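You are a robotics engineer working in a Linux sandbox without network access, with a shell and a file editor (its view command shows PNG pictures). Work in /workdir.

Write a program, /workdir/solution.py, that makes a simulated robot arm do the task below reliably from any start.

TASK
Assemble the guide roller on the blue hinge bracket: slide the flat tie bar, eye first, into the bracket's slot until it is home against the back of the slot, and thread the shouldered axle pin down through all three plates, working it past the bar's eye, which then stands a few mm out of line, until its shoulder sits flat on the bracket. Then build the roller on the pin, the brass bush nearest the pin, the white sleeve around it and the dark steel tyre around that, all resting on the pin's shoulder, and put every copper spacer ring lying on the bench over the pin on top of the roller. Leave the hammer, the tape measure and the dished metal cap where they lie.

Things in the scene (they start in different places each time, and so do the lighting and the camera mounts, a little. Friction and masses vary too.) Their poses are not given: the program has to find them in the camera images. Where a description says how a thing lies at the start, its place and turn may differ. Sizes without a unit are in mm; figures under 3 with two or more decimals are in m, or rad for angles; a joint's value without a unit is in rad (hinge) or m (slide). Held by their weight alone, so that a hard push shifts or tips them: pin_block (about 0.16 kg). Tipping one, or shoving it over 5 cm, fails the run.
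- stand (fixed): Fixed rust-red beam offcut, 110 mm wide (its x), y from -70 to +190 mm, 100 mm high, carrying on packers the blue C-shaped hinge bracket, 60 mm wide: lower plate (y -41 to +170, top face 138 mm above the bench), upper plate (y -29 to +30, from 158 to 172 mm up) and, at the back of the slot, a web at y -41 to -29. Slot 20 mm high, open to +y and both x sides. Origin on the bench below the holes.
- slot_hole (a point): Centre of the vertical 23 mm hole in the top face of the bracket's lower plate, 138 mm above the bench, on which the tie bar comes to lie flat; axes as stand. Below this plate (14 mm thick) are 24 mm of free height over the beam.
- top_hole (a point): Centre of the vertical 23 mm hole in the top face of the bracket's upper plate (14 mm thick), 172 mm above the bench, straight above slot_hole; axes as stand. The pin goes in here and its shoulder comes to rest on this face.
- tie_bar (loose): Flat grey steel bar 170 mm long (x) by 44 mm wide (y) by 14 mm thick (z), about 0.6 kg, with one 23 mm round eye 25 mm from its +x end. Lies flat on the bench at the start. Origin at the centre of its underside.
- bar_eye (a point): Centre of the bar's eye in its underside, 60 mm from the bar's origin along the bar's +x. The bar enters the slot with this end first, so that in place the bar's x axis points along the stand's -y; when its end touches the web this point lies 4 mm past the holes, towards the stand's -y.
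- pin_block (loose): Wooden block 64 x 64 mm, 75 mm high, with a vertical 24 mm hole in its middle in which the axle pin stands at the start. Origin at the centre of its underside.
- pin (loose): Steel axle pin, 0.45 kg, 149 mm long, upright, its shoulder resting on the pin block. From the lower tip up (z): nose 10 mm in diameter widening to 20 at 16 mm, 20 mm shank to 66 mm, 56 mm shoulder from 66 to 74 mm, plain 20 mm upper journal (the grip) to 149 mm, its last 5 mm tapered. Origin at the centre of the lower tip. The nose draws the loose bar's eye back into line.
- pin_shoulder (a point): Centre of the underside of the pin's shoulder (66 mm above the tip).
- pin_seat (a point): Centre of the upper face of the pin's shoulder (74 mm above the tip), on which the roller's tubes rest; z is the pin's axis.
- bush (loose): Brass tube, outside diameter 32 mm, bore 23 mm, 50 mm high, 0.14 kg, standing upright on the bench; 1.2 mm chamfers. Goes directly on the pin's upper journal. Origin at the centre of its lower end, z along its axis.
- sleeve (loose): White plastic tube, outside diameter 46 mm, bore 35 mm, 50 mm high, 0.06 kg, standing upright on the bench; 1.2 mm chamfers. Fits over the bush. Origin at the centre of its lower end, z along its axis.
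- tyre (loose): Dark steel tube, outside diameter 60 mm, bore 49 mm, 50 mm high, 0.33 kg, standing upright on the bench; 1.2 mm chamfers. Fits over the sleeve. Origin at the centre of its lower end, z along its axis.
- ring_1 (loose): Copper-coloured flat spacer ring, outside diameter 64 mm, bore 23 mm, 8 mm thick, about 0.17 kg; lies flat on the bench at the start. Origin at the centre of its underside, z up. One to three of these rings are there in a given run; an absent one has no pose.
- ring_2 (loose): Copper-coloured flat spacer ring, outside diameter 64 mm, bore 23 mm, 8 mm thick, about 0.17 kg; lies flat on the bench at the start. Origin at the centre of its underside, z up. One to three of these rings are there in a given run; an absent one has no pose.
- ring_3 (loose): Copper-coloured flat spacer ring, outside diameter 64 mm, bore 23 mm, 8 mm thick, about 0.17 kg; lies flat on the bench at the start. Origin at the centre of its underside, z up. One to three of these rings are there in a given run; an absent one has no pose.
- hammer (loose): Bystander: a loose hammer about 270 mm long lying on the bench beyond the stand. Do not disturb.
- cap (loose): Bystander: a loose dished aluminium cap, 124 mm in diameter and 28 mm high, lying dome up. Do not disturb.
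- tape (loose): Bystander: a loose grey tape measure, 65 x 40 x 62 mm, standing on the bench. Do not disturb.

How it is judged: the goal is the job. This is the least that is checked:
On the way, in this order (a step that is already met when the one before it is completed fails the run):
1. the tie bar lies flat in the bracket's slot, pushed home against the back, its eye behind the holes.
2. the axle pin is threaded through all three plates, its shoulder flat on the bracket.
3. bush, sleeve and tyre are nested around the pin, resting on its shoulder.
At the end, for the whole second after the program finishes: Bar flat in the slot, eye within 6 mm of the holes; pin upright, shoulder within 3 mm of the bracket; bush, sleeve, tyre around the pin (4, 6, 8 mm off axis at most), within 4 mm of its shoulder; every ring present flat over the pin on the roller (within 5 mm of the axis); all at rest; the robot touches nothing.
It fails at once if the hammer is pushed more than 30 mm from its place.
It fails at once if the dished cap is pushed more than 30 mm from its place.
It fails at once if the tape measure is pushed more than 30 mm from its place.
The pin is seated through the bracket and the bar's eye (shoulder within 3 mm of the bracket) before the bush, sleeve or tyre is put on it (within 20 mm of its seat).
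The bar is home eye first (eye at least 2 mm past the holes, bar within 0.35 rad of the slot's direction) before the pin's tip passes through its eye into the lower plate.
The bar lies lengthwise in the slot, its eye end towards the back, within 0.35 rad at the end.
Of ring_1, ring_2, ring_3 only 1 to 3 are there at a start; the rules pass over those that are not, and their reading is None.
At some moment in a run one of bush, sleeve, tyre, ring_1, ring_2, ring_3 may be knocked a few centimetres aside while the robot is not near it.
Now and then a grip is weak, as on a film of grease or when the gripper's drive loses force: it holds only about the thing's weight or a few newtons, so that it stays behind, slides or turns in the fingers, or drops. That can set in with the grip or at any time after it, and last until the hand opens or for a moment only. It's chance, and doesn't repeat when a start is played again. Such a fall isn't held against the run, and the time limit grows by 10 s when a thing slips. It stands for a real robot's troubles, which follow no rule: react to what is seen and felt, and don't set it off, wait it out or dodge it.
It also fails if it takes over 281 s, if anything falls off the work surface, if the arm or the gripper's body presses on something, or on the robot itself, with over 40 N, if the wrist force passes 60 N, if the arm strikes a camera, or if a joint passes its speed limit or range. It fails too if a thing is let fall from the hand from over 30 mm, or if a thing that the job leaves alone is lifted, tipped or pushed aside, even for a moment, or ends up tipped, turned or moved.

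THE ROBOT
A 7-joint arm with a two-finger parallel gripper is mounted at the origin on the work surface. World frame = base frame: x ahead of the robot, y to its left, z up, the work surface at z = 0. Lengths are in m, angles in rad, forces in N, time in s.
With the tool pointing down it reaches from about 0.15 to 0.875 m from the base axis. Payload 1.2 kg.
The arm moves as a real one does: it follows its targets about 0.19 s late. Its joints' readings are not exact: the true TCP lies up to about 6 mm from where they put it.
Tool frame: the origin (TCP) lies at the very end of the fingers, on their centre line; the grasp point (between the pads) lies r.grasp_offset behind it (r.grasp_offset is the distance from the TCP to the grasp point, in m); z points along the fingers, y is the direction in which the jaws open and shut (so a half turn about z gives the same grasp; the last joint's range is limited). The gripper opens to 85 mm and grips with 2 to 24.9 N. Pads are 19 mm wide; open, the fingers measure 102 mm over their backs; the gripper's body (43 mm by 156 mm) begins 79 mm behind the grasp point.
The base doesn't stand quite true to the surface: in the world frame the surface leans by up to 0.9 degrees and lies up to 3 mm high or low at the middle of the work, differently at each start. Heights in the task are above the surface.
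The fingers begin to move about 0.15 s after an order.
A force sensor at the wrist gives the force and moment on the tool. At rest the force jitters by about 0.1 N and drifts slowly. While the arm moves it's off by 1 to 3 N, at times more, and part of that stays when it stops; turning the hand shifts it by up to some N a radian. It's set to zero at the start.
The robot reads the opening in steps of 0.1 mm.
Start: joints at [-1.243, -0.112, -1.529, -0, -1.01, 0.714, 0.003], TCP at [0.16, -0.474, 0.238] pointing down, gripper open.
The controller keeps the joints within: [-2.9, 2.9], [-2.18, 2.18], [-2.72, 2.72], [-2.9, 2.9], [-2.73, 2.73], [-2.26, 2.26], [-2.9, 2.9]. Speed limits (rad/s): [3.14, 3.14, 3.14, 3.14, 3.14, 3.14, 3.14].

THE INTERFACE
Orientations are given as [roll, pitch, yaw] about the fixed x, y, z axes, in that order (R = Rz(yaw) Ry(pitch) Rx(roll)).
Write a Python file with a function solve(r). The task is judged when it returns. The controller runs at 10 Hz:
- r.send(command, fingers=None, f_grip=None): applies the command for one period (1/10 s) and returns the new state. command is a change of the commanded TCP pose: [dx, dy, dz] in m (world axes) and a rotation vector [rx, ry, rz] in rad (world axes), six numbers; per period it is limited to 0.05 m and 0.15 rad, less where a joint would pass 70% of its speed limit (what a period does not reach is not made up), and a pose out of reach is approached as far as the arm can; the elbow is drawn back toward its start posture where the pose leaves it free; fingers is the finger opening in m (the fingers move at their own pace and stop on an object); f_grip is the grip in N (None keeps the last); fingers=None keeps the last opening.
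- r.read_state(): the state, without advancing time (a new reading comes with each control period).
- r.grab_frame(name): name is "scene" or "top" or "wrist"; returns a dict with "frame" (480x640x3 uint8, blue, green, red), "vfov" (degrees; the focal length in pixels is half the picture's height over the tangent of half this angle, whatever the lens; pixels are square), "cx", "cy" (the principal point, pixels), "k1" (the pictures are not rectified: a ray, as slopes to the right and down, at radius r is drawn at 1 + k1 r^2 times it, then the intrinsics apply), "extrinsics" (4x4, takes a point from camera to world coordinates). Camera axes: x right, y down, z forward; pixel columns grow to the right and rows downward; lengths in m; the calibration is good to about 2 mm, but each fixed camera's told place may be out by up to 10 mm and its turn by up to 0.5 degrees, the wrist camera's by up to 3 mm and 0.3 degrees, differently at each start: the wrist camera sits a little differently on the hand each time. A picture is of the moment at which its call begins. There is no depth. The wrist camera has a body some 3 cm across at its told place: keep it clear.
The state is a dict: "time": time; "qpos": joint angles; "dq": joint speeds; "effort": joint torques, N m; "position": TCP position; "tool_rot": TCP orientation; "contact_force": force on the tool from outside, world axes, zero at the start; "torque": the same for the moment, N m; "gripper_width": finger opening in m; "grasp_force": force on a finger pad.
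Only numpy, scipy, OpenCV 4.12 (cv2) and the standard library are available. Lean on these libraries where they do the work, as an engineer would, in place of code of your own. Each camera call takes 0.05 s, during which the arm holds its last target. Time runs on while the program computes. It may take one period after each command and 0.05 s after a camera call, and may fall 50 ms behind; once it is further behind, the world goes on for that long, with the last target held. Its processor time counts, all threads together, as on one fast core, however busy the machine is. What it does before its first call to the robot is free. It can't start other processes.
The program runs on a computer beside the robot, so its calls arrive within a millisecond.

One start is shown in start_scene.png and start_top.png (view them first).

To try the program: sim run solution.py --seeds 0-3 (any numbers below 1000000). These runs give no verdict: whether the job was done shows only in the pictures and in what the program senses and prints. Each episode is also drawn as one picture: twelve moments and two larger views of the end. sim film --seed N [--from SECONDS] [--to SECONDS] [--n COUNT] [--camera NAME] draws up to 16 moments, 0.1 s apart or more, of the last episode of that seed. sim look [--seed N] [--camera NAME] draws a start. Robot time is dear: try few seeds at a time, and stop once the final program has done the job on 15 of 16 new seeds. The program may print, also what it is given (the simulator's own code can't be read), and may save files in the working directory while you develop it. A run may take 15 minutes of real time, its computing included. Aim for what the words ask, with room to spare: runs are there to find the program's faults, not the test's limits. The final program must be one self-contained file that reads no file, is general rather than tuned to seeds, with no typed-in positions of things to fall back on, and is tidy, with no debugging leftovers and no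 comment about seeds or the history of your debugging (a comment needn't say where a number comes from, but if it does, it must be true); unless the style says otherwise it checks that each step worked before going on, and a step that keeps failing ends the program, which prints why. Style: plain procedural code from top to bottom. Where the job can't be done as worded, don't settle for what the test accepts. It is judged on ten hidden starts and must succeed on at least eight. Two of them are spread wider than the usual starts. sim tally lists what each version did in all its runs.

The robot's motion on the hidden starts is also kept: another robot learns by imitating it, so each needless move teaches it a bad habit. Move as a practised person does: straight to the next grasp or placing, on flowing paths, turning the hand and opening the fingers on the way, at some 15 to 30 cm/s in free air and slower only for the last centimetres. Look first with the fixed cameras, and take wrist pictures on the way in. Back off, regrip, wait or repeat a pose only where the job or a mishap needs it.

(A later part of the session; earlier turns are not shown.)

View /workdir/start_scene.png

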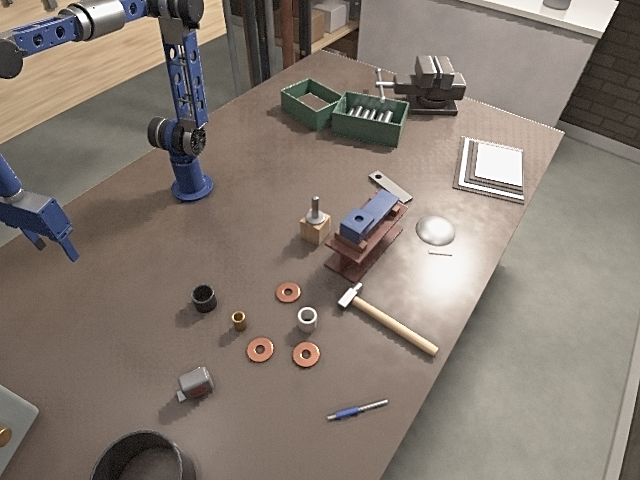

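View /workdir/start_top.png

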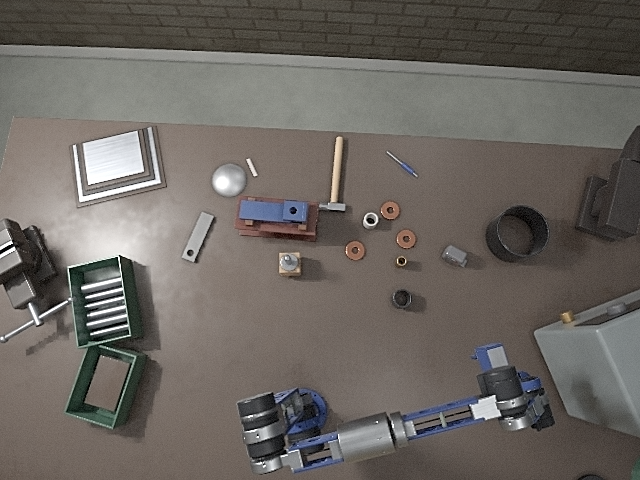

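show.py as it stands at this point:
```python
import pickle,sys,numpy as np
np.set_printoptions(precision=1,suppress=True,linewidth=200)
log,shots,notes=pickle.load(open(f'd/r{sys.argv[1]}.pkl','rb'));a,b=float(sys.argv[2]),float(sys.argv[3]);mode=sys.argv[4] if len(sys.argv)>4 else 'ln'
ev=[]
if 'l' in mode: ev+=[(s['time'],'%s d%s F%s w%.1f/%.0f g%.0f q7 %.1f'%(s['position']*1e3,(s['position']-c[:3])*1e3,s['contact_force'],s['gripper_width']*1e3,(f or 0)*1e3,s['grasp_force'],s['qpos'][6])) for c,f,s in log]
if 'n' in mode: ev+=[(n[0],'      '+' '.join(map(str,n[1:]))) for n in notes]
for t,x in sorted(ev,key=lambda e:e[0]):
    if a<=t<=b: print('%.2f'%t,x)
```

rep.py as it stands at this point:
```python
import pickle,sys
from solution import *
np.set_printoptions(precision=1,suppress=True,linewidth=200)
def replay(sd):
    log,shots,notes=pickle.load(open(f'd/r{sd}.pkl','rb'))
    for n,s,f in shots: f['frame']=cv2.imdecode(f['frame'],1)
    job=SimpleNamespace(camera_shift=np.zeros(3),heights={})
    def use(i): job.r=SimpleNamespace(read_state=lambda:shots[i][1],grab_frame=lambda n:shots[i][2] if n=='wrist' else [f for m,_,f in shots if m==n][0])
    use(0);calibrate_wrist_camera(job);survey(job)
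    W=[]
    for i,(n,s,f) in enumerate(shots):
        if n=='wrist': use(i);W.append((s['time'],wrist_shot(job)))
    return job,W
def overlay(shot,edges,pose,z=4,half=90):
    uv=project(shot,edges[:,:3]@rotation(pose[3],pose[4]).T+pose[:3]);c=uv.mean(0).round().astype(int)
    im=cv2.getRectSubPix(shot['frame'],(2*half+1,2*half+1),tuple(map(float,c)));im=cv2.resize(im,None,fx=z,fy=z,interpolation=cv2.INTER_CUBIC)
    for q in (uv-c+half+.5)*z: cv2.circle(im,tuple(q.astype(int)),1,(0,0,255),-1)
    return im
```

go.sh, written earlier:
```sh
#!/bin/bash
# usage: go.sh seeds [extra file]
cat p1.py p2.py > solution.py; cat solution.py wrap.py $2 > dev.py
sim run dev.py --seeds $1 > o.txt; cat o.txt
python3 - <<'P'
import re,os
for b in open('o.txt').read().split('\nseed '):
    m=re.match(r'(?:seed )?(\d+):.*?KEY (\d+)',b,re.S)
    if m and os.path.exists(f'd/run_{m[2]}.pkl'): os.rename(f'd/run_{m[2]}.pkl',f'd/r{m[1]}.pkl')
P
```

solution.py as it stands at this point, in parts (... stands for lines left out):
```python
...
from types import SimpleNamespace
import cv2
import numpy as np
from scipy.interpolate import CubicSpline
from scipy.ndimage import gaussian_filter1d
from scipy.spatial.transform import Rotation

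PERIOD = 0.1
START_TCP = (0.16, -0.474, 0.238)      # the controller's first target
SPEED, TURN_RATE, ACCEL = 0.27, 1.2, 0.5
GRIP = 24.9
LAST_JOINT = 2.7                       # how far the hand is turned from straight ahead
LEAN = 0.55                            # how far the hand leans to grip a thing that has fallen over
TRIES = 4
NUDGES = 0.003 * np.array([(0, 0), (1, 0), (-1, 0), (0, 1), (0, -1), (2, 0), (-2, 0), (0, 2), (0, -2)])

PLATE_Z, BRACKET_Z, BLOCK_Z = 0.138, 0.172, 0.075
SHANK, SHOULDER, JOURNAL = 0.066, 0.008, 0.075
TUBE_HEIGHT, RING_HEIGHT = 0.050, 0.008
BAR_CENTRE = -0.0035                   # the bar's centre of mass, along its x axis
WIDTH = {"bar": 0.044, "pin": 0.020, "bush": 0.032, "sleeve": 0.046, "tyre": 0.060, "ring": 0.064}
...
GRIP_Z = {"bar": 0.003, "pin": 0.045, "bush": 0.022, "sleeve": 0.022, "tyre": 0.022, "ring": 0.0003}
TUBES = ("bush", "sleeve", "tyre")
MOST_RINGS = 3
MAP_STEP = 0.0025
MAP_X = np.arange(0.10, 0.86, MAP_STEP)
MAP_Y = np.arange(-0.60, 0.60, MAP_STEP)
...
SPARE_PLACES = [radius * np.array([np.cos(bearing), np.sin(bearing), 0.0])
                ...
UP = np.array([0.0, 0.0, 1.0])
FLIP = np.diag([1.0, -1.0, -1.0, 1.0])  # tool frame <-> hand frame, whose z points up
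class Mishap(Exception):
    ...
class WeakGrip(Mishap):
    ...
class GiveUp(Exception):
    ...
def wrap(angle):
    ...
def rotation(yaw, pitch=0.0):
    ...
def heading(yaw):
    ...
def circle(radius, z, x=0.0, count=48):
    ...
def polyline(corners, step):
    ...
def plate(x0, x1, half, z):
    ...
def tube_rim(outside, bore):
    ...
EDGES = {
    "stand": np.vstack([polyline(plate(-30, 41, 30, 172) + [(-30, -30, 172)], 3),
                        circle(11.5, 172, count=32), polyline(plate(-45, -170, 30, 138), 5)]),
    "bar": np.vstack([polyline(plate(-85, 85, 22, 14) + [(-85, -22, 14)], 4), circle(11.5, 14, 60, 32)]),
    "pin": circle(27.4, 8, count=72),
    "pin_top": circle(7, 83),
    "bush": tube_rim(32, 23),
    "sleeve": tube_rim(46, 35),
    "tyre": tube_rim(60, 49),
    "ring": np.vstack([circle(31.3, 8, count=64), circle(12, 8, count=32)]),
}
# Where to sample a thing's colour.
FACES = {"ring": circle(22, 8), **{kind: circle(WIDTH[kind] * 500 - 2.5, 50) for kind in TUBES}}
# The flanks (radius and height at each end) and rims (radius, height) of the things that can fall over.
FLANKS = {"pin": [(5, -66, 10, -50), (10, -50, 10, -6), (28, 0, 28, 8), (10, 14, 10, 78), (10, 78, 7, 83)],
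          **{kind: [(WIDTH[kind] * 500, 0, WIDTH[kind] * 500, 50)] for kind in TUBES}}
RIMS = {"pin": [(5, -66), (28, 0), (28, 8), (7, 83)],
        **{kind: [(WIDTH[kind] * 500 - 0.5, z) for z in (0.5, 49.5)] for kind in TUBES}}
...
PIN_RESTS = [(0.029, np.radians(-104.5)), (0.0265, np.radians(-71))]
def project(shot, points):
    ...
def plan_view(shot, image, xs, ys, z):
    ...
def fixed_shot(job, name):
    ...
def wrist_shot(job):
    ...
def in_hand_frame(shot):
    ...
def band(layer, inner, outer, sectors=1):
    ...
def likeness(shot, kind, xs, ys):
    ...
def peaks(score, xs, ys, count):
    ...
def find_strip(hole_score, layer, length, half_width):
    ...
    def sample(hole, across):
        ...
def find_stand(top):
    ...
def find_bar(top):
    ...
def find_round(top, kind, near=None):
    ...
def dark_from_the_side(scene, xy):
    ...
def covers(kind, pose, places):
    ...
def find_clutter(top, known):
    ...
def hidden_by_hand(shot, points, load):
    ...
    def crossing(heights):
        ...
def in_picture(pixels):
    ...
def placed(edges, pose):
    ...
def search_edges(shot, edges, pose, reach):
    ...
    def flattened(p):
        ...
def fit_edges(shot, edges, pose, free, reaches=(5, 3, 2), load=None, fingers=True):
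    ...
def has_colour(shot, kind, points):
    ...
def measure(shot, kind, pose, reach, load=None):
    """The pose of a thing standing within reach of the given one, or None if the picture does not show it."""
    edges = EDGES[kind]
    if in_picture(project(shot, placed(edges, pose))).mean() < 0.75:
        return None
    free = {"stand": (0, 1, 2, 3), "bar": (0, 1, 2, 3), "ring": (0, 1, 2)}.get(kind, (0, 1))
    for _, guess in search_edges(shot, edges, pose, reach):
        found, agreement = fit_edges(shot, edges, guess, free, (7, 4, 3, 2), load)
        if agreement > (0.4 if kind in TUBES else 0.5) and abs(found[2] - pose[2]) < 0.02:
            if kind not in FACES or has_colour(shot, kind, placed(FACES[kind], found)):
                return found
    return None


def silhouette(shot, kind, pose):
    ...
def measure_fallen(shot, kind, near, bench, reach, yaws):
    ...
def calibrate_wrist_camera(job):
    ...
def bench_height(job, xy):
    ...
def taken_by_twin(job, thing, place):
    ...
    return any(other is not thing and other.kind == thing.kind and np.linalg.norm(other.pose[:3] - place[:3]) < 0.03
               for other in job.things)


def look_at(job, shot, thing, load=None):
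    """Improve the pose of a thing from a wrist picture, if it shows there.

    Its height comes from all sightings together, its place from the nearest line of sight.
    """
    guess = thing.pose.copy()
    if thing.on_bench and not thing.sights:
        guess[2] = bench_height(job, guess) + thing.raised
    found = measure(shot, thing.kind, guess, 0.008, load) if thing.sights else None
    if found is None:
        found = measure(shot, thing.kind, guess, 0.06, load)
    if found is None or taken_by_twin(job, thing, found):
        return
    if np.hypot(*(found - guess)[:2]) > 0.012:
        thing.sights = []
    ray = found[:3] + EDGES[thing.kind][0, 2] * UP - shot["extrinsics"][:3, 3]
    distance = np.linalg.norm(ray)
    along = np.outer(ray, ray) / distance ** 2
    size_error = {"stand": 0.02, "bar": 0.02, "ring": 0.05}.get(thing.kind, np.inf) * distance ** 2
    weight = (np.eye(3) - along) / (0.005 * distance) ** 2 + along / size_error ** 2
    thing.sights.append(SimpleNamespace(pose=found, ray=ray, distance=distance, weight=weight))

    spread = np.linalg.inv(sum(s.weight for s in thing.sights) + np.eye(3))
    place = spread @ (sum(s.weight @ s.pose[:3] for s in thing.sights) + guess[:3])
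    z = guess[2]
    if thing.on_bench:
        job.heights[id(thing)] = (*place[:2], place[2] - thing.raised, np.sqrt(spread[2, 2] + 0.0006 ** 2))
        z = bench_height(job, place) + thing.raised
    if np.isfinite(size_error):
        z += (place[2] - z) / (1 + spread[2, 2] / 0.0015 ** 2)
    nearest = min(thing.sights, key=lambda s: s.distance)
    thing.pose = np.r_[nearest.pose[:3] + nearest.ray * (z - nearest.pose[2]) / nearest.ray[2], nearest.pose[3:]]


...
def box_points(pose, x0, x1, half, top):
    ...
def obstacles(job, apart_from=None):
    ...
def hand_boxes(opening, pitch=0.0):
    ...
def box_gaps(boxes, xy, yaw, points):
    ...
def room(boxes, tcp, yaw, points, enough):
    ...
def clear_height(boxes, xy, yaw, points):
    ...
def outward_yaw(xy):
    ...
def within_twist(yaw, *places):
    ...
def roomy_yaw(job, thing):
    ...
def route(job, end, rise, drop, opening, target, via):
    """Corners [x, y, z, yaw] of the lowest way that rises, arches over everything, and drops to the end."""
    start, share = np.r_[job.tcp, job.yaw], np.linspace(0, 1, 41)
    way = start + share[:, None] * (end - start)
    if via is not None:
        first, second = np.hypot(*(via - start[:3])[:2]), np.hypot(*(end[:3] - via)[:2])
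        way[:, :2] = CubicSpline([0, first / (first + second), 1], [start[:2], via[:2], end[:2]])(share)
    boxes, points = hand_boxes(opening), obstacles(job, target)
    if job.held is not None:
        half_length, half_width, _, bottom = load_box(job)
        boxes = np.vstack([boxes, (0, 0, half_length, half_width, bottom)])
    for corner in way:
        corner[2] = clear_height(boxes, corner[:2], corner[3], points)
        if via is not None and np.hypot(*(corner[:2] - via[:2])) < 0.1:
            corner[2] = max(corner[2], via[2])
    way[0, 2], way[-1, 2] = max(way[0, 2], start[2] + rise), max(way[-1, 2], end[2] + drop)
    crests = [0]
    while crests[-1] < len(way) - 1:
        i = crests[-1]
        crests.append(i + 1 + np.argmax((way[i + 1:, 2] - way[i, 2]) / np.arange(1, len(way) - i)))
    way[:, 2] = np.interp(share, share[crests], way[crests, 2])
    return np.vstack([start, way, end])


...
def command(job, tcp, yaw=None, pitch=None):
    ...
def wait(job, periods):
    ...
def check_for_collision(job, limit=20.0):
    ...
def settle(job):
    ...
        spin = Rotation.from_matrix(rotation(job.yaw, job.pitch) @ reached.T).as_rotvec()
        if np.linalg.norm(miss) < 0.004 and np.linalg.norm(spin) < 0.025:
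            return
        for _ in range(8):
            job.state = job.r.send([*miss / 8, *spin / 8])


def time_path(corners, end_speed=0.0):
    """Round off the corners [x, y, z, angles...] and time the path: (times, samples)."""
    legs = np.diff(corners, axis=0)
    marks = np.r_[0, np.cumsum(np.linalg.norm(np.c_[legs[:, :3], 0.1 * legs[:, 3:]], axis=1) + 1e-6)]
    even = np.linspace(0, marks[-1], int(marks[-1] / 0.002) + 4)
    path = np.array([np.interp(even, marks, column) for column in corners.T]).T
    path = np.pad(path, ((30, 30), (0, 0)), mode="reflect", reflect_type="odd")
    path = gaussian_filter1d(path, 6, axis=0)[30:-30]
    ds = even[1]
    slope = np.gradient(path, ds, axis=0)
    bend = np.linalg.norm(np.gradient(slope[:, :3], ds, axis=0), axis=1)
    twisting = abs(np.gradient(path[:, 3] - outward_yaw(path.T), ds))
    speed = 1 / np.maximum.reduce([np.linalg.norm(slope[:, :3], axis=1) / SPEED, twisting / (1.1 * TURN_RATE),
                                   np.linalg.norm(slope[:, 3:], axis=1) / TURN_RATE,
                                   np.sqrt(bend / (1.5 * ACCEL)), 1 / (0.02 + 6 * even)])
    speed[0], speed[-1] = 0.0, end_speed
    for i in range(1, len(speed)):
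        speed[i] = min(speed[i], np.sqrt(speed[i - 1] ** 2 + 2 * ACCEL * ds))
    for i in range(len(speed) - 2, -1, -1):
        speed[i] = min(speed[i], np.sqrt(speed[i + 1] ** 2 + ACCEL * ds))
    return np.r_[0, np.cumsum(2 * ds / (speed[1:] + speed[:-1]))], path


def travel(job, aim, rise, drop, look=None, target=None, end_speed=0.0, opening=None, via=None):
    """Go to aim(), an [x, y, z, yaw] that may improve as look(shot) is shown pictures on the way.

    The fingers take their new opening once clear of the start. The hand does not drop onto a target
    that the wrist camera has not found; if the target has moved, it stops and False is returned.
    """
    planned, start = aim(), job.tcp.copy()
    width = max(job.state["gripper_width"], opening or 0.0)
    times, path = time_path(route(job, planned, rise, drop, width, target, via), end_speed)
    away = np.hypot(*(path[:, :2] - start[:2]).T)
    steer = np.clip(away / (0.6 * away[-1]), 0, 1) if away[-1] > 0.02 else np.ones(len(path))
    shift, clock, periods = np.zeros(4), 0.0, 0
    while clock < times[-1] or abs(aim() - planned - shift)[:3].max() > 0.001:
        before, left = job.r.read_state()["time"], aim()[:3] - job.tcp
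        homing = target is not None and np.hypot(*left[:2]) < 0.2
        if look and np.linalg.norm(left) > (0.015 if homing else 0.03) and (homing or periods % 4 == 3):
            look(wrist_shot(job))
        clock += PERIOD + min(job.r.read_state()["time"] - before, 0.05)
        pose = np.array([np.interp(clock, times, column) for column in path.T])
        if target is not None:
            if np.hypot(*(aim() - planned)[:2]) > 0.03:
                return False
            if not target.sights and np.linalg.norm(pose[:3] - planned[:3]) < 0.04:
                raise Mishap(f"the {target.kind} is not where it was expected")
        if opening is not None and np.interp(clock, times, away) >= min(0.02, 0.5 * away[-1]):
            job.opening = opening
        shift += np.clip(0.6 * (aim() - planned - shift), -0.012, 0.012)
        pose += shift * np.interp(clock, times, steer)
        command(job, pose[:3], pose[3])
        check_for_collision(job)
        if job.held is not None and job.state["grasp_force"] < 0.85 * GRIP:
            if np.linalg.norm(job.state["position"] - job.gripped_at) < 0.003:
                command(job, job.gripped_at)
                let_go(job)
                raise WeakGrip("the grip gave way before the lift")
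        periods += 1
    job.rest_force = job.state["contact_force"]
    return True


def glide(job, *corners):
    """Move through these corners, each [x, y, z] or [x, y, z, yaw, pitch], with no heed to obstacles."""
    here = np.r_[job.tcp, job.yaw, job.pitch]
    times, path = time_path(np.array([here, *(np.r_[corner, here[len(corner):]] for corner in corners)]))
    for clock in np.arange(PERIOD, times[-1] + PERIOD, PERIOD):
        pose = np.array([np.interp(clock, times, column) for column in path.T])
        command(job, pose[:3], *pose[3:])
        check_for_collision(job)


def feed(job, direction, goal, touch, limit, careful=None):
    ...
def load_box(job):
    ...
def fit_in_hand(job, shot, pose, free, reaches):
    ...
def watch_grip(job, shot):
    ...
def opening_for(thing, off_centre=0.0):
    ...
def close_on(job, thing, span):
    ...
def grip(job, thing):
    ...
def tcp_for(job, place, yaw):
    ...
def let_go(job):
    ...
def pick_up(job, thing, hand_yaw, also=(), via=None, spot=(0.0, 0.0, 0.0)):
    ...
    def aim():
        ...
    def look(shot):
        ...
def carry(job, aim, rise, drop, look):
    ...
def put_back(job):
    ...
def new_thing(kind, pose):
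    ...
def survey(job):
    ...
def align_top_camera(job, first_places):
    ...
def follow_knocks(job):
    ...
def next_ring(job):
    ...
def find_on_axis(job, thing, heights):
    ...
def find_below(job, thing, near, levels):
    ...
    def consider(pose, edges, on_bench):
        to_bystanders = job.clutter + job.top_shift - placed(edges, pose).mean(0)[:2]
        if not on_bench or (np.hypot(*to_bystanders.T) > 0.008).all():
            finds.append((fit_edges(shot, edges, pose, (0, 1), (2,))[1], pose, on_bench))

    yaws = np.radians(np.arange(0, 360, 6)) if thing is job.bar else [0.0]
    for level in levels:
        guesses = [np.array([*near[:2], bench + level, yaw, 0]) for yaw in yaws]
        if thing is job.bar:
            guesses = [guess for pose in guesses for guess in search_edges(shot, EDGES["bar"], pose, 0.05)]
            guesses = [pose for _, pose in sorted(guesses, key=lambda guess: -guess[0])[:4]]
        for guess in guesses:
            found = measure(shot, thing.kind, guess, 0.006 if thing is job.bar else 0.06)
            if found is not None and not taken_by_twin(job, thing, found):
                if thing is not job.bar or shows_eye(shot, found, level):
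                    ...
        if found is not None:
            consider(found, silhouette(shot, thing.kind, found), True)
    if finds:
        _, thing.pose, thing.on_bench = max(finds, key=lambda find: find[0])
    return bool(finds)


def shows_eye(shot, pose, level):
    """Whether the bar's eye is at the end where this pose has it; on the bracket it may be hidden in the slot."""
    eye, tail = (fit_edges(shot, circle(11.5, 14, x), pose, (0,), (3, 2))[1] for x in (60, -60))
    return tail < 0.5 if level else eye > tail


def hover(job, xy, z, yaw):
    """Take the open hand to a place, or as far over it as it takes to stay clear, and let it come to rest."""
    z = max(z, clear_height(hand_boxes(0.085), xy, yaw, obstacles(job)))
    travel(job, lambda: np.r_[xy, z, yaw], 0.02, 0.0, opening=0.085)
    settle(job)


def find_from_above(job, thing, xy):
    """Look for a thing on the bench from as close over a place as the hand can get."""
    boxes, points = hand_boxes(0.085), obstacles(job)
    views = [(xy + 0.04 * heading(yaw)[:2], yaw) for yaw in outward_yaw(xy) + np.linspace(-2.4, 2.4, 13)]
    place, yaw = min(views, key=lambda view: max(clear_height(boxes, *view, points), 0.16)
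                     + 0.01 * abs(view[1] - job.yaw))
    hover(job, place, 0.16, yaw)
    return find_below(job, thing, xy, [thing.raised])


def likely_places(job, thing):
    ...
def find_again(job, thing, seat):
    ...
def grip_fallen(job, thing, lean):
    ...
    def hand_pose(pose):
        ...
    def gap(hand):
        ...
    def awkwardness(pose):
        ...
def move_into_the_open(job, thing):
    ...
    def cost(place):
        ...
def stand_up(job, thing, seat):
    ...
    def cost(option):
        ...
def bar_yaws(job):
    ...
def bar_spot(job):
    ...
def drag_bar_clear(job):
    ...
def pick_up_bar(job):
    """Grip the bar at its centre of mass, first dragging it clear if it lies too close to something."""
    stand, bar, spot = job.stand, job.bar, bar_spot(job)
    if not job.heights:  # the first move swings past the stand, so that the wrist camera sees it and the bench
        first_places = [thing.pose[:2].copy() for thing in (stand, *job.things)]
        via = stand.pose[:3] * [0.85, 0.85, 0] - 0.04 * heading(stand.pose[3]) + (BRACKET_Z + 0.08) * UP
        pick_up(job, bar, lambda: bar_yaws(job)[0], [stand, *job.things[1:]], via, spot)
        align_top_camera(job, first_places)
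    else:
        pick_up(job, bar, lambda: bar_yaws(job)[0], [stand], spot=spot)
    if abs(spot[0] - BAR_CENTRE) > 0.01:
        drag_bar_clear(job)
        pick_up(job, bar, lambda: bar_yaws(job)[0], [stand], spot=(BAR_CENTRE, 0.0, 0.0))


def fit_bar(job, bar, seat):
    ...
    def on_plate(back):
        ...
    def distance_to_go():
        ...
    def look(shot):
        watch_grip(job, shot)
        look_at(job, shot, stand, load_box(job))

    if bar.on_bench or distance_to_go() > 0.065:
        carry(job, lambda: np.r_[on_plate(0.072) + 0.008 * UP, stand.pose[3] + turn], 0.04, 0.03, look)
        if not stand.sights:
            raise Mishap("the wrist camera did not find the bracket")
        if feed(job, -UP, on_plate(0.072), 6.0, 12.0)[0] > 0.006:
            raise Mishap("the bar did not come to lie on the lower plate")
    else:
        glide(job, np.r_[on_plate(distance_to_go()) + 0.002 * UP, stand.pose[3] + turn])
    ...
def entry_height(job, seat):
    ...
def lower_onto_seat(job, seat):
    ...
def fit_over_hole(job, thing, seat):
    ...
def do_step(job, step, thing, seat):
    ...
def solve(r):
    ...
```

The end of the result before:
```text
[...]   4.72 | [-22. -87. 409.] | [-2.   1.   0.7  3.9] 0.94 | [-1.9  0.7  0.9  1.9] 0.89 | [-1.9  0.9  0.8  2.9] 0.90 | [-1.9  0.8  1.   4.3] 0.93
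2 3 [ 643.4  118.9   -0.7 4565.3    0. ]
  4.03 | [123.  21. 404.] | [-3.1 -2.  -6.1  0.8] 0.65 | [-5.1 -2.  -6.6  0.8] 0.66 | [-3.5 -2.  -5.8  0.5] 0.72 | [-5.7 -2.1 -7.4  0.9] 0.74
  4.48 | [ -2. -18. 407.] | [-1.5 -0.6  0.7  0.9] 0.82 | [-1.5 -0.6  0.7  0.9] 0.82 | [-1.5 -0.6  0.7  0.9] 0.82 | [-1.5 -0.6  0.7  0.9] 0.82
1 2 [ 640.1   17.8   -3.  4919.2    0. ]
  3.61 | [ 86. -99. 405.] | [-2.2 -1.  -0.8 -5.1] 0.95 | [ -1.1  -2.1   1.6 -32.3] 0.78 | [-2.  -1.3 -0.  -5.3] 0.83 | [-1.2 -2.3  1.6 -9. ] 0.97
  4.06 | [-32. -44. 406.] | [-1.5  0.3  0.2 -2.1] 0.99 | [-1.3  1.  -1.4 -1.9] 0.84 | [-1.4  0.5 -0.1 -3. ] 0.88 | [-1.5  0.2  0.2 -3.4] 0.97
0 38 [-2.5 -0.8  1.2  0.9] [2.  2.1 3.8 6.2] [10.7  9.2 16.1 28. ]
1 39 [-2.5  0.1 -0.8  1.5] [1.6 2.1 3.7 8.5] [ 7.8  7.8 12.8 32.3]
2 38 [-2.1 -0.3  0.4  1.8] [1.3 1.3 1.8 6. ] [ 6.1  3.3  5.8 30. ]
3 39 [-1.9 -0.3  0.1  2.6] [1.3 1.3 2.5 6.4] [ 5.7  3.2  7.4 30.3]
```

```bash
cd /workdir && python3 - <<'E'
def rep(a,b):
    global s
    assert s.count(a)==1,a
    s=s.replace(a,b)
s=open('p1.py').read()
rep('''# Where to sample a thing's colour.''','''# The lower edges of the bracket's side faces, anticlockwise; each shows only when the camera is on its side.
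BRACKET_SIDES = np.vstack([polyline(ends, step) for step, *ends in (
    (3, (-30, -30, 158), (41, -30, 158)), (3, (41, -30, 124), (41, 30, 124)), (3, (41, 30, 158), (-30, 30, 158)),
    (3, (-30, 30, 158), (-30, -30, 158)), (5, (-45, 30, 124), (-170, 30, 124)),
    (5, (-170, 30, 124), (-170, -30, 124)), (5, (-170, -30, 124), (-45, -30, 124)))])
# Where to sample a thing's colour.''')
rep('''    for _, guess in search_edges(shot, edges, pose, reach):
        found, agreement = fit_edges(shot, edges, guess, free, (7, 4, 3, 2), load)
''','''    for _, guess in search_edges(shot, edges, pose, reach):
        if kind == "stand":
            eye = (shot["extrinsics"][:3, 3] - guess[:3]) @ rotation(guess[3])
            facing = np.cross(eye - BRACKET_SIDES[:, :3], BRACKET_SIDES[:, 3:])[:, 2] > 0
            edges = np.vstack([EDGES[kind], BRACKET_SIDES[facing]])
        found, agreement = fit_edges(shot, edges, guess, free, (7, 4, 3, 2), load)
''')
rep('''    Its height comes from all sightings together, its place from the nearest line of sight.''','''    Its height comes from all sightings together, its place from the nearest lines of sight.''')
rep('''    nearest = min(thing.sights, key=lambda s: s.distance)
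    thing.pose = np.r_[nearest.pose[:3] + nearest.ray * (z - nearest.pose[2]) / nearest.ray[2], nearest.pose[3:]]''','''    near_enough = min(s.distance for s in thing.sights) * (1.25 if thing is job.stand else 1.0)
    thing.pose = np.median([np.r_[s.pose[:3] + s.ray * (z - s.pose[2]) / s.ray[2], s.pose[3:]]
                            for s in thing.sights if s.distance <= near_enough], axis=0)''')
open('p1.py','w').write(s)
s=open('p2.py').read()
rep('''        if look and np.linalg.norm(left) > (0.015 if homing else 0.03) and (homing or periods % 4 == 3):
''','''        passing = via is not None and np.hypot(*(via - job.state["position"])[:2]) < 0.14
        if look and np.linalg.norm(left) > (0.015 if homing else 0.03) and (homing or passing or periods % 4 == 3):
''')
rep('''    if not job.heights:  # the first move swings past the stand, so that the wrist camera sees it and the bench
        first_places = [thing.pose[:2].copy() for thing in (stand, *job.things)]
        via = stand.pose[:3] * [0.85, 0.85, 0] - 0.04 * heading(stand.pose[3]) + (BRACKET_Z + 0.08) * UP
        pick_up(job, bar, lambda: bar_yaws(job)[0], [stand, *job.things[1:]], via, spot)
        align_top_camera(job, first_places)
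    else:
''','''    outward = outward_yaw(stand.pose)
    view = stand.pose[:3] + 0.065 * heading(outward) - 0.04 * heading(stand.pose[3]) + (BRACKET_Z + 0.08) * UP
    if not job.heights:  # the first move swings past the stand, so that the wrist camera sees it and the bench
        first_places = [thing.pose[:2].copy() for thing in (stand, *job.things)]
        pick_up(job, bar, lambda: bar_yaws(job)[0], [stand, *job.things[1:]], view, spot)
        align_top_camera(job, first_places)
    else:
        if not stand.sights:
            hover(job, view[:2], view[2], outward)
            look_at(job, wrist_shot(job), stand)
            job.way_out = 0.0
''')
rep('''        if feed(job, -UP, on_plate(0.072), 6.0, 12.0)[0] > 0.006:
            raise Mishap(''','''        short, blocked = feed(job, -UP, on_plate(0.072), 6.0, 12.0)
        if short > 0.006 or not blocked:
            stand.sights = []
            raise Mishap(''')
rep('''            if found is not None and not taken_by_twin(job, thing, found):
                if thing is not job.bar or shows_eye(shot, found, level):''','''            if found is not None and not taken_by_twin(job, thing, found):
                if thing is not job.bar or eye_is_ahead(job, shot, found):''')
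a=s.index('def shows_eye'); b=s.index('def hover')
s=s[:a]+'''def eye_is_ahead(job, shot, pose):
    """Whether the bar's eye is at the end where this pose has it. If it does not show, it is in the slot."""
    eye, tail = (fit_edges(shot, circle(11.5, 14, x), pose, (0,), (3, 2))[1] for x in (60, -60))
    if max(eye, tail) < 0.5 and pose[2] > PLATE_Z / 2:
        return np.cos(pose[3] - job.stand.pose[3]) > 0
    return eye > tail


'''+s[b:]
# hover is a plain move: keep it with the others
a=s.index('def hover'); b=s.index('def find_from_above'); h=s[a:b]; s=s[:a]+s[b:]
rep('def glide(job',h+'def glide(job')
open('p2.py','w').write(s)
E
./go.sh 100 x_bar.py;  python3 show.py 100 0 17 n | grep -E "stand"; python3 show.py 100 2 7 l | cut -c1-70; awk 'length>120{print FILENAME":"FNR": "length}' solution.py
```

```text
seed 100: ran (16.52 s, 0.78 s of it while the program computed)
  peaks (forces smoothed over 0.04 s; joint_speed as a share of its limit): {'wrist_N': 10.38, 'joint_speed': 0.39}
  printed:
    Stopped: bar only
    bar -4.1 | bar> -1.9
    KEY 2540180 T 15.225
seed 100 drawn, picture: /workdir/pics/film_70_100.png
1 run
4.03       stand [ 643.9  111.3   -0.  4556.4    0. ]
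4.17       stand [ 644.1  110.    -0.8 4565.2    0. ]
4.33       stand [ 644.2  110.2   -0.5 4571.2    0. ]
4.47       stand [ 644.   112.9    1.7 4576.2    0. ]
4.62       stand [ 642.6  116.2    6.4 4558.4    0. ]
2.08 [ 284.  -397.3  241.8] d[-39.9 -29.2   1. ] F[2.3 0.7 1. ] w66.0/
2.17 [ 308.4 -378.5  241.7] d[-37.3 -26.4   0.5] F[0.5 1.  0.1] w66.0/
2.33 [ 336.6 -354.6  241.3] d[-41.2 -27.2  -0.5] F[-1.   0.2  0.1] w66
2.42 [ 353.3 -342.9  241.8] d[-45.4 -32.5  -0.5] F[-0.9  0.1  1. ] w66
2.52 [ 380.4 -323.   242.3] d[-38.9 -30.1  -0.5] F[-0.4 -0.6 -0.5] w66
2.62 [ 403.3 -303.   242.8] d[-36.1 -28.1  -0.4] F[ 0.5  0.6 -0.2] w66
2.77 [ 431.  -278.4  243.4] d[-37.5 -31.5  -0.6] F[-0.5  0.3 -0. ] w66
2.88 [ 445.3 -265.4  244. ] d[-41.9 -38.1  -0.6] F[-2.1 -3.6  0.2] w66
2.98 [ 470.3 -242.4  244.6] d[-34.9 -35.2  -0.4] F[-0.4 -0.2 -0.4] w66
3.08 [ 490.1 -218.7  245.1] d[-32.2 -32.4  -0.5] F[0.5 1.2 0.1] w66.0/
3.23 [ 514.2 -190.7  245.9] d[-31.8 -37.3  -0.7] F[ 0.6 -0.7  0.6] w66
3.33 [ 526.3 -175.9  246.5] d[-33.9 -45.4  -0.7] F[-1.4 -3.9 -0.8] w66
3.42 [ 546.4 -148.5  247.3] d[-26.5 -41.8  -0.6] F[ 0.3 -0.3  0.6] w66
3.52 [ 560.9 -121.1  247.8] d[-22.8 -39.1  -0.7] F[1.2 2.  0.7] w66.0/
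3.67 [577.1 -87.8 248.7] d[-18.7 -44.4  -1. ] F[-0.1 -0.6  0.7] w66.0/
3.77 [583.6 -70.3 249.4] d[-17.1 -53.4  -1. ] F[-0.8 -5.1 -0.5] w66.0/
3.88 [594.2 -37.9 250.2] d[ -8.6 -47.9  -0.9] F[0.7 0.4 0.4] w66.0/66 
3.98 [598.2  -6.7 250.9] d[ -3.6 -43.6  -0.9] F[0.4 1.3 0.1] w66.0/66 
4.12 [599.4  30.2 252. ] d[  4.8 -46.6  -0. ] F[0.5 1.1 0.2] w66.0/66 
4.28 [596.4  63.8 252.4] d[ 15.4 -51.1   0.4] F[-0.3  3.9  0.9] w66.0/
4.42 [585.  104.8 253.4] d[ 21.2 -43.2   1.4] F[0.7 1.8 0.1] w66.0/66 
4.58 [568.4 140.6 253.6] d[ 22.3 -34.1   1.9] F[ 0.5  1.1 -0.5] w66.0/
4.72 [551.  168.2 253.5] d[ 19.6 -35.3   8.4] F[0.  0.1 0.2] w66.0/66 
4.88 [535.2 197.4 248.8] d[ 22.3 -31.2  26.1] F[1.  1.  1.3] w66.0/66 
5.03 [517.5 224.  231.9] d[ 27.9 -29.6  34.4] F[-0.9  1.4  0.3] w66.0/
5.17 [496.7 246.6 208.3] d[ 32.  -29.7  35.5] F[0.6 1.2 0.2] w66.0/66 
5.33 [472.4 270.3 183.7] d[ 31.7 -26.3  33.4] F[-0.6  0.7  0.2] w66.0/
5.47 [447.  293.3 160.6] d[ 29.1 -20.5  29.1] F[-0.1  0.1 -0.3] w66.0/
5.62 [425.  308.9 140.6] d[ 22.8 -14.9  22.6] F[0.1 0.3 0.6] w66.0/66 
5.78 [405.9 322.7 124.7] d[ 8.4 -7.1 27.8] F[-0.3  0.5  0.7] w66.0/66 
5.92 [399.4 329.6 106.8] d[ 2.  -1.  39.4] F[0.4 1.3 1. ] w66.0/66 g0 
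6.08 [398.3 331.4  79.6] d[ 0.6  0.7 36.4] F[-0.5  0.9  0.2] w66.0/66 
6.22 [397.5 330.7  53.1] d[-0.3  0.3 28.3] F[0.1 1.  0.1] w66.0/66 g0 
6.38 [396.9 330.2  32.4] d[-1.  -0.1 20.4] F[0.3 0.1 0.5] w66.0/66 g0 
6.47 [397.6 330.8  21.8] d[-0.4  0.5 15. ] F[0.2 0.9 0.1] w66.0/66 g0 
6.58 [397.7 330.8  13.1] d[-0.3  0.6  8.6] F[0.  0.4 0.2] w66.0/66 g0 
6.67 [396.9 330.2   8. ] d[-1.1 -0.   4.5] F[0.5 0.7 0.3] w66.0/66 g0 
6.78 [397.3 330.5   5.6] d[-0.8  0.3  2.1] F[0.  0.4 0.1] w66.0/0 g0 q
6.88 [397.4 330.6   4.7] d[-0.6  0.4  1.2] F[-0.1  0.8  0.1] w63.2/0 g
6.97 [397.6 330.6   4.5] d[-0.4  0.4  0.9] F[0.1 0.7 0.2] w51.9/0 g0 q
```

```bash
cd /workdir && cat > t_st3.py <<'E'
from rep import *
job,W=replay(100);T=np.array([645.7,109,-4.1,4547.9,0])/1e3
ims=[]
for t,sh in W:
    if 3.9<t<4.7:
        im=cv2.resize(sh['frame'][:330],None,fx=1.5,fy=1.5,interpolation=cv2.INTER_CUBIC)
        for q in project(sh,placed(EDGES['stand'],T))*1.5+.25: cv2.circle(im,tuple(q.round().astype(int).tolist()),1,(0,0,255),-1)
        ims.append(im)
if len(ims)%2: ims.append(ims[0]*0)
cv2.imwrite('m.png',np.vstack([np.hstack(ims[i:i+2]) for i in range(0,len(ims),2)]))
E
python3 t_st3.py
```

View /workdir/m.png

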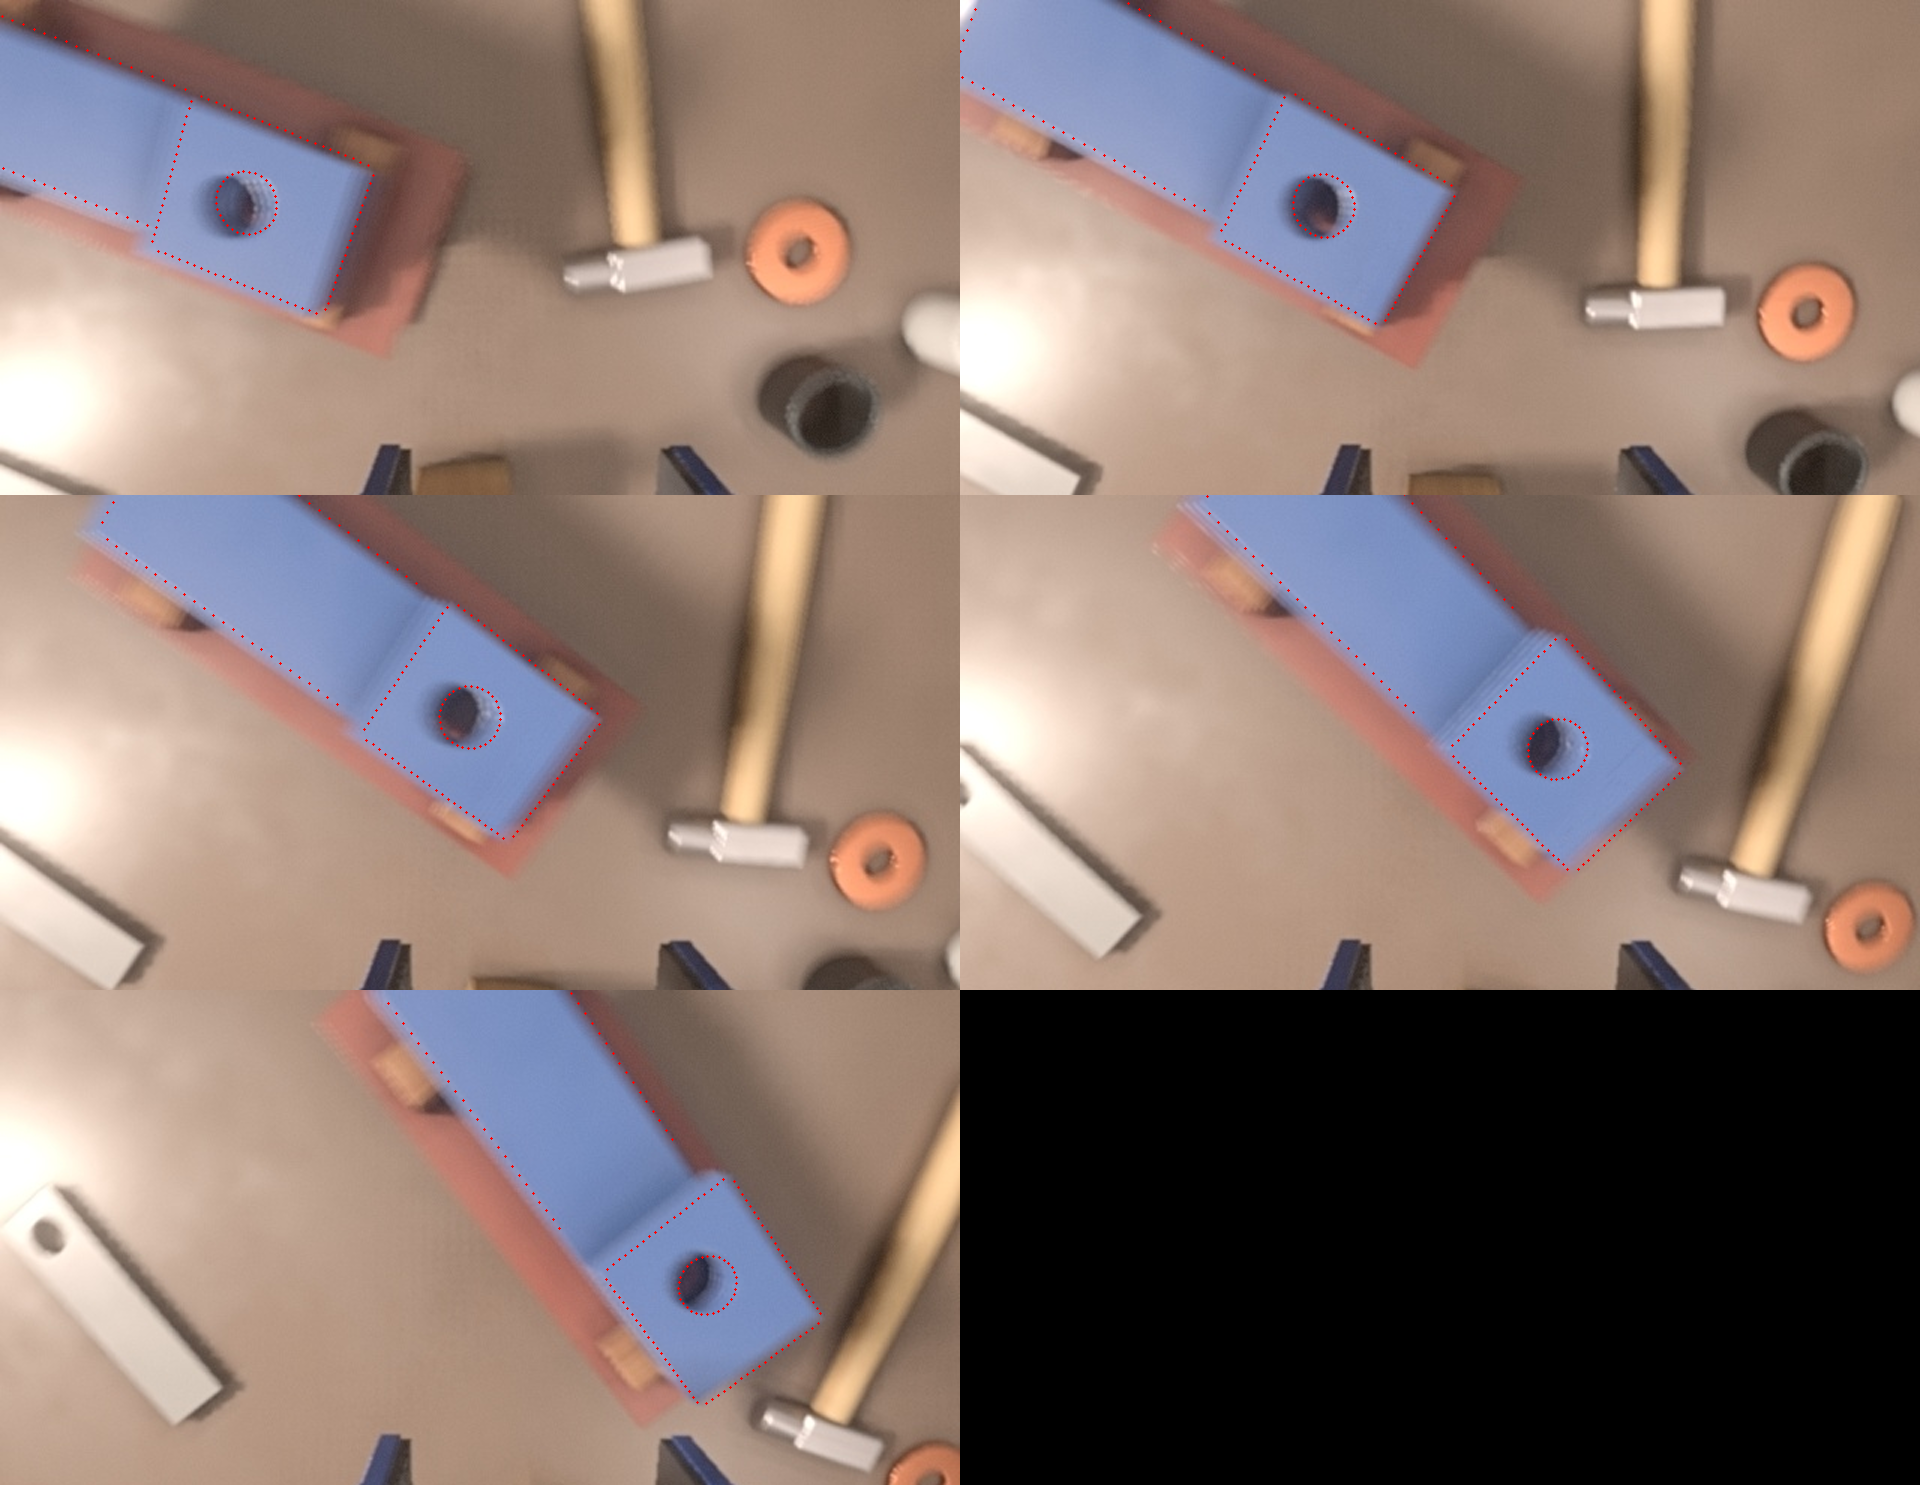

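```bash
cd /workdir && python3 - <<'E'
def rep(a,b):
    global s
    assert s.count(a)==1,a
    s=s.replace(a,b)
s=open('p1.py').read()
rep('''GRIP = 24.9
''','''VIEW_SPEED = 0.15                      # over the stand, so that the wrist pictures blur less
GRIP = 24.9
''')
open('p1.py','w').write(s)
s=open('p2.py').read()
rep("def time_path(corners, end_speed=0.0):","def time_path(corners, end_speed=0.0, via=None):")
rep('''    speed[0], speed[-1] = 0.0, end_speed
''','''    if via is not None:
        speed *= np.where(np.hypot(*(path[:, :2] - via[:2]).T) < 0.07, VIEW_SPEED / SPEED, 1.0)
    speed[0], speed[-1] = 0.0, end_speed
''')
rep("width, target, via), end_speed)","width, target, via), end_speed, via)")
rep('''            raise Mishap("the bar did not come to lie on the lower plate")
''','''            raise Mishap("the bar did not come to lie on the lower plate")
        stand.pose[2] += min(short, 0.0)  # a tilted bar can touch early, but never late
''')
rep('''job.state["position"])[:2]) < 0.14''','''job.state["position"])[:2]) < 0.09''')
rep('''    The fingers take their new opening once clear of the start. The hand does not drop onto a target
    that the wrist camera has not found; if the target has moved, it stops and False is returned.''','''    The way may swing through a viewpoint, via. The fingers take their new opening once clear of the start.
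    The hand does not drop onto a target that the wrist camera has not found; if the target has moved,
    it stops and False is returned.''')
open('p2.py','w').write(s)
E
./go.sh 100 x_bar.py;  python3 show.py 100 0 17 n | grep -E "stand"; awk 'length>120{print FILENAME":"FNR": "length}' solution.py
```

```text
seed 100: ran (16.67 s, 0.77 s of it while the program computed)
  peaks (forces smoothed over 0.04 s; joint_speed as a share of its limit): {'wrist_N': 9.83, 'joint_speed': 0.39}
  printed:
    Stopped: bar only
    bar 0.3 | bar> -2.1
    KEY 2540180 T 15.3667
seed 100 drawn, picture: /workdir/pics/film_71_100.png
1 run
4.02       stand [ 643.7  109.8   -1.3 4550.3    0. ]
4.27       stand [ 644.2  110.3   -1.4 4559.7    0. ]
4.42       stand [ 644.4  110.1   -1.5 4560.8    0. ]
4.57       stand [ 644.7  110.5   -2.3 4556.     0. ]
4.72       stand [ 644.8  112.    -0.1 4557.7    0. ]
4.87       stand [ 644.8  112.9    0.1 4556.6    0. ]
5.02       stand [ 643.   115.4    5.2 4548.     0. ]
5.32       stand [ 645.2  113.    -1.1 4551.8    0. ]
```

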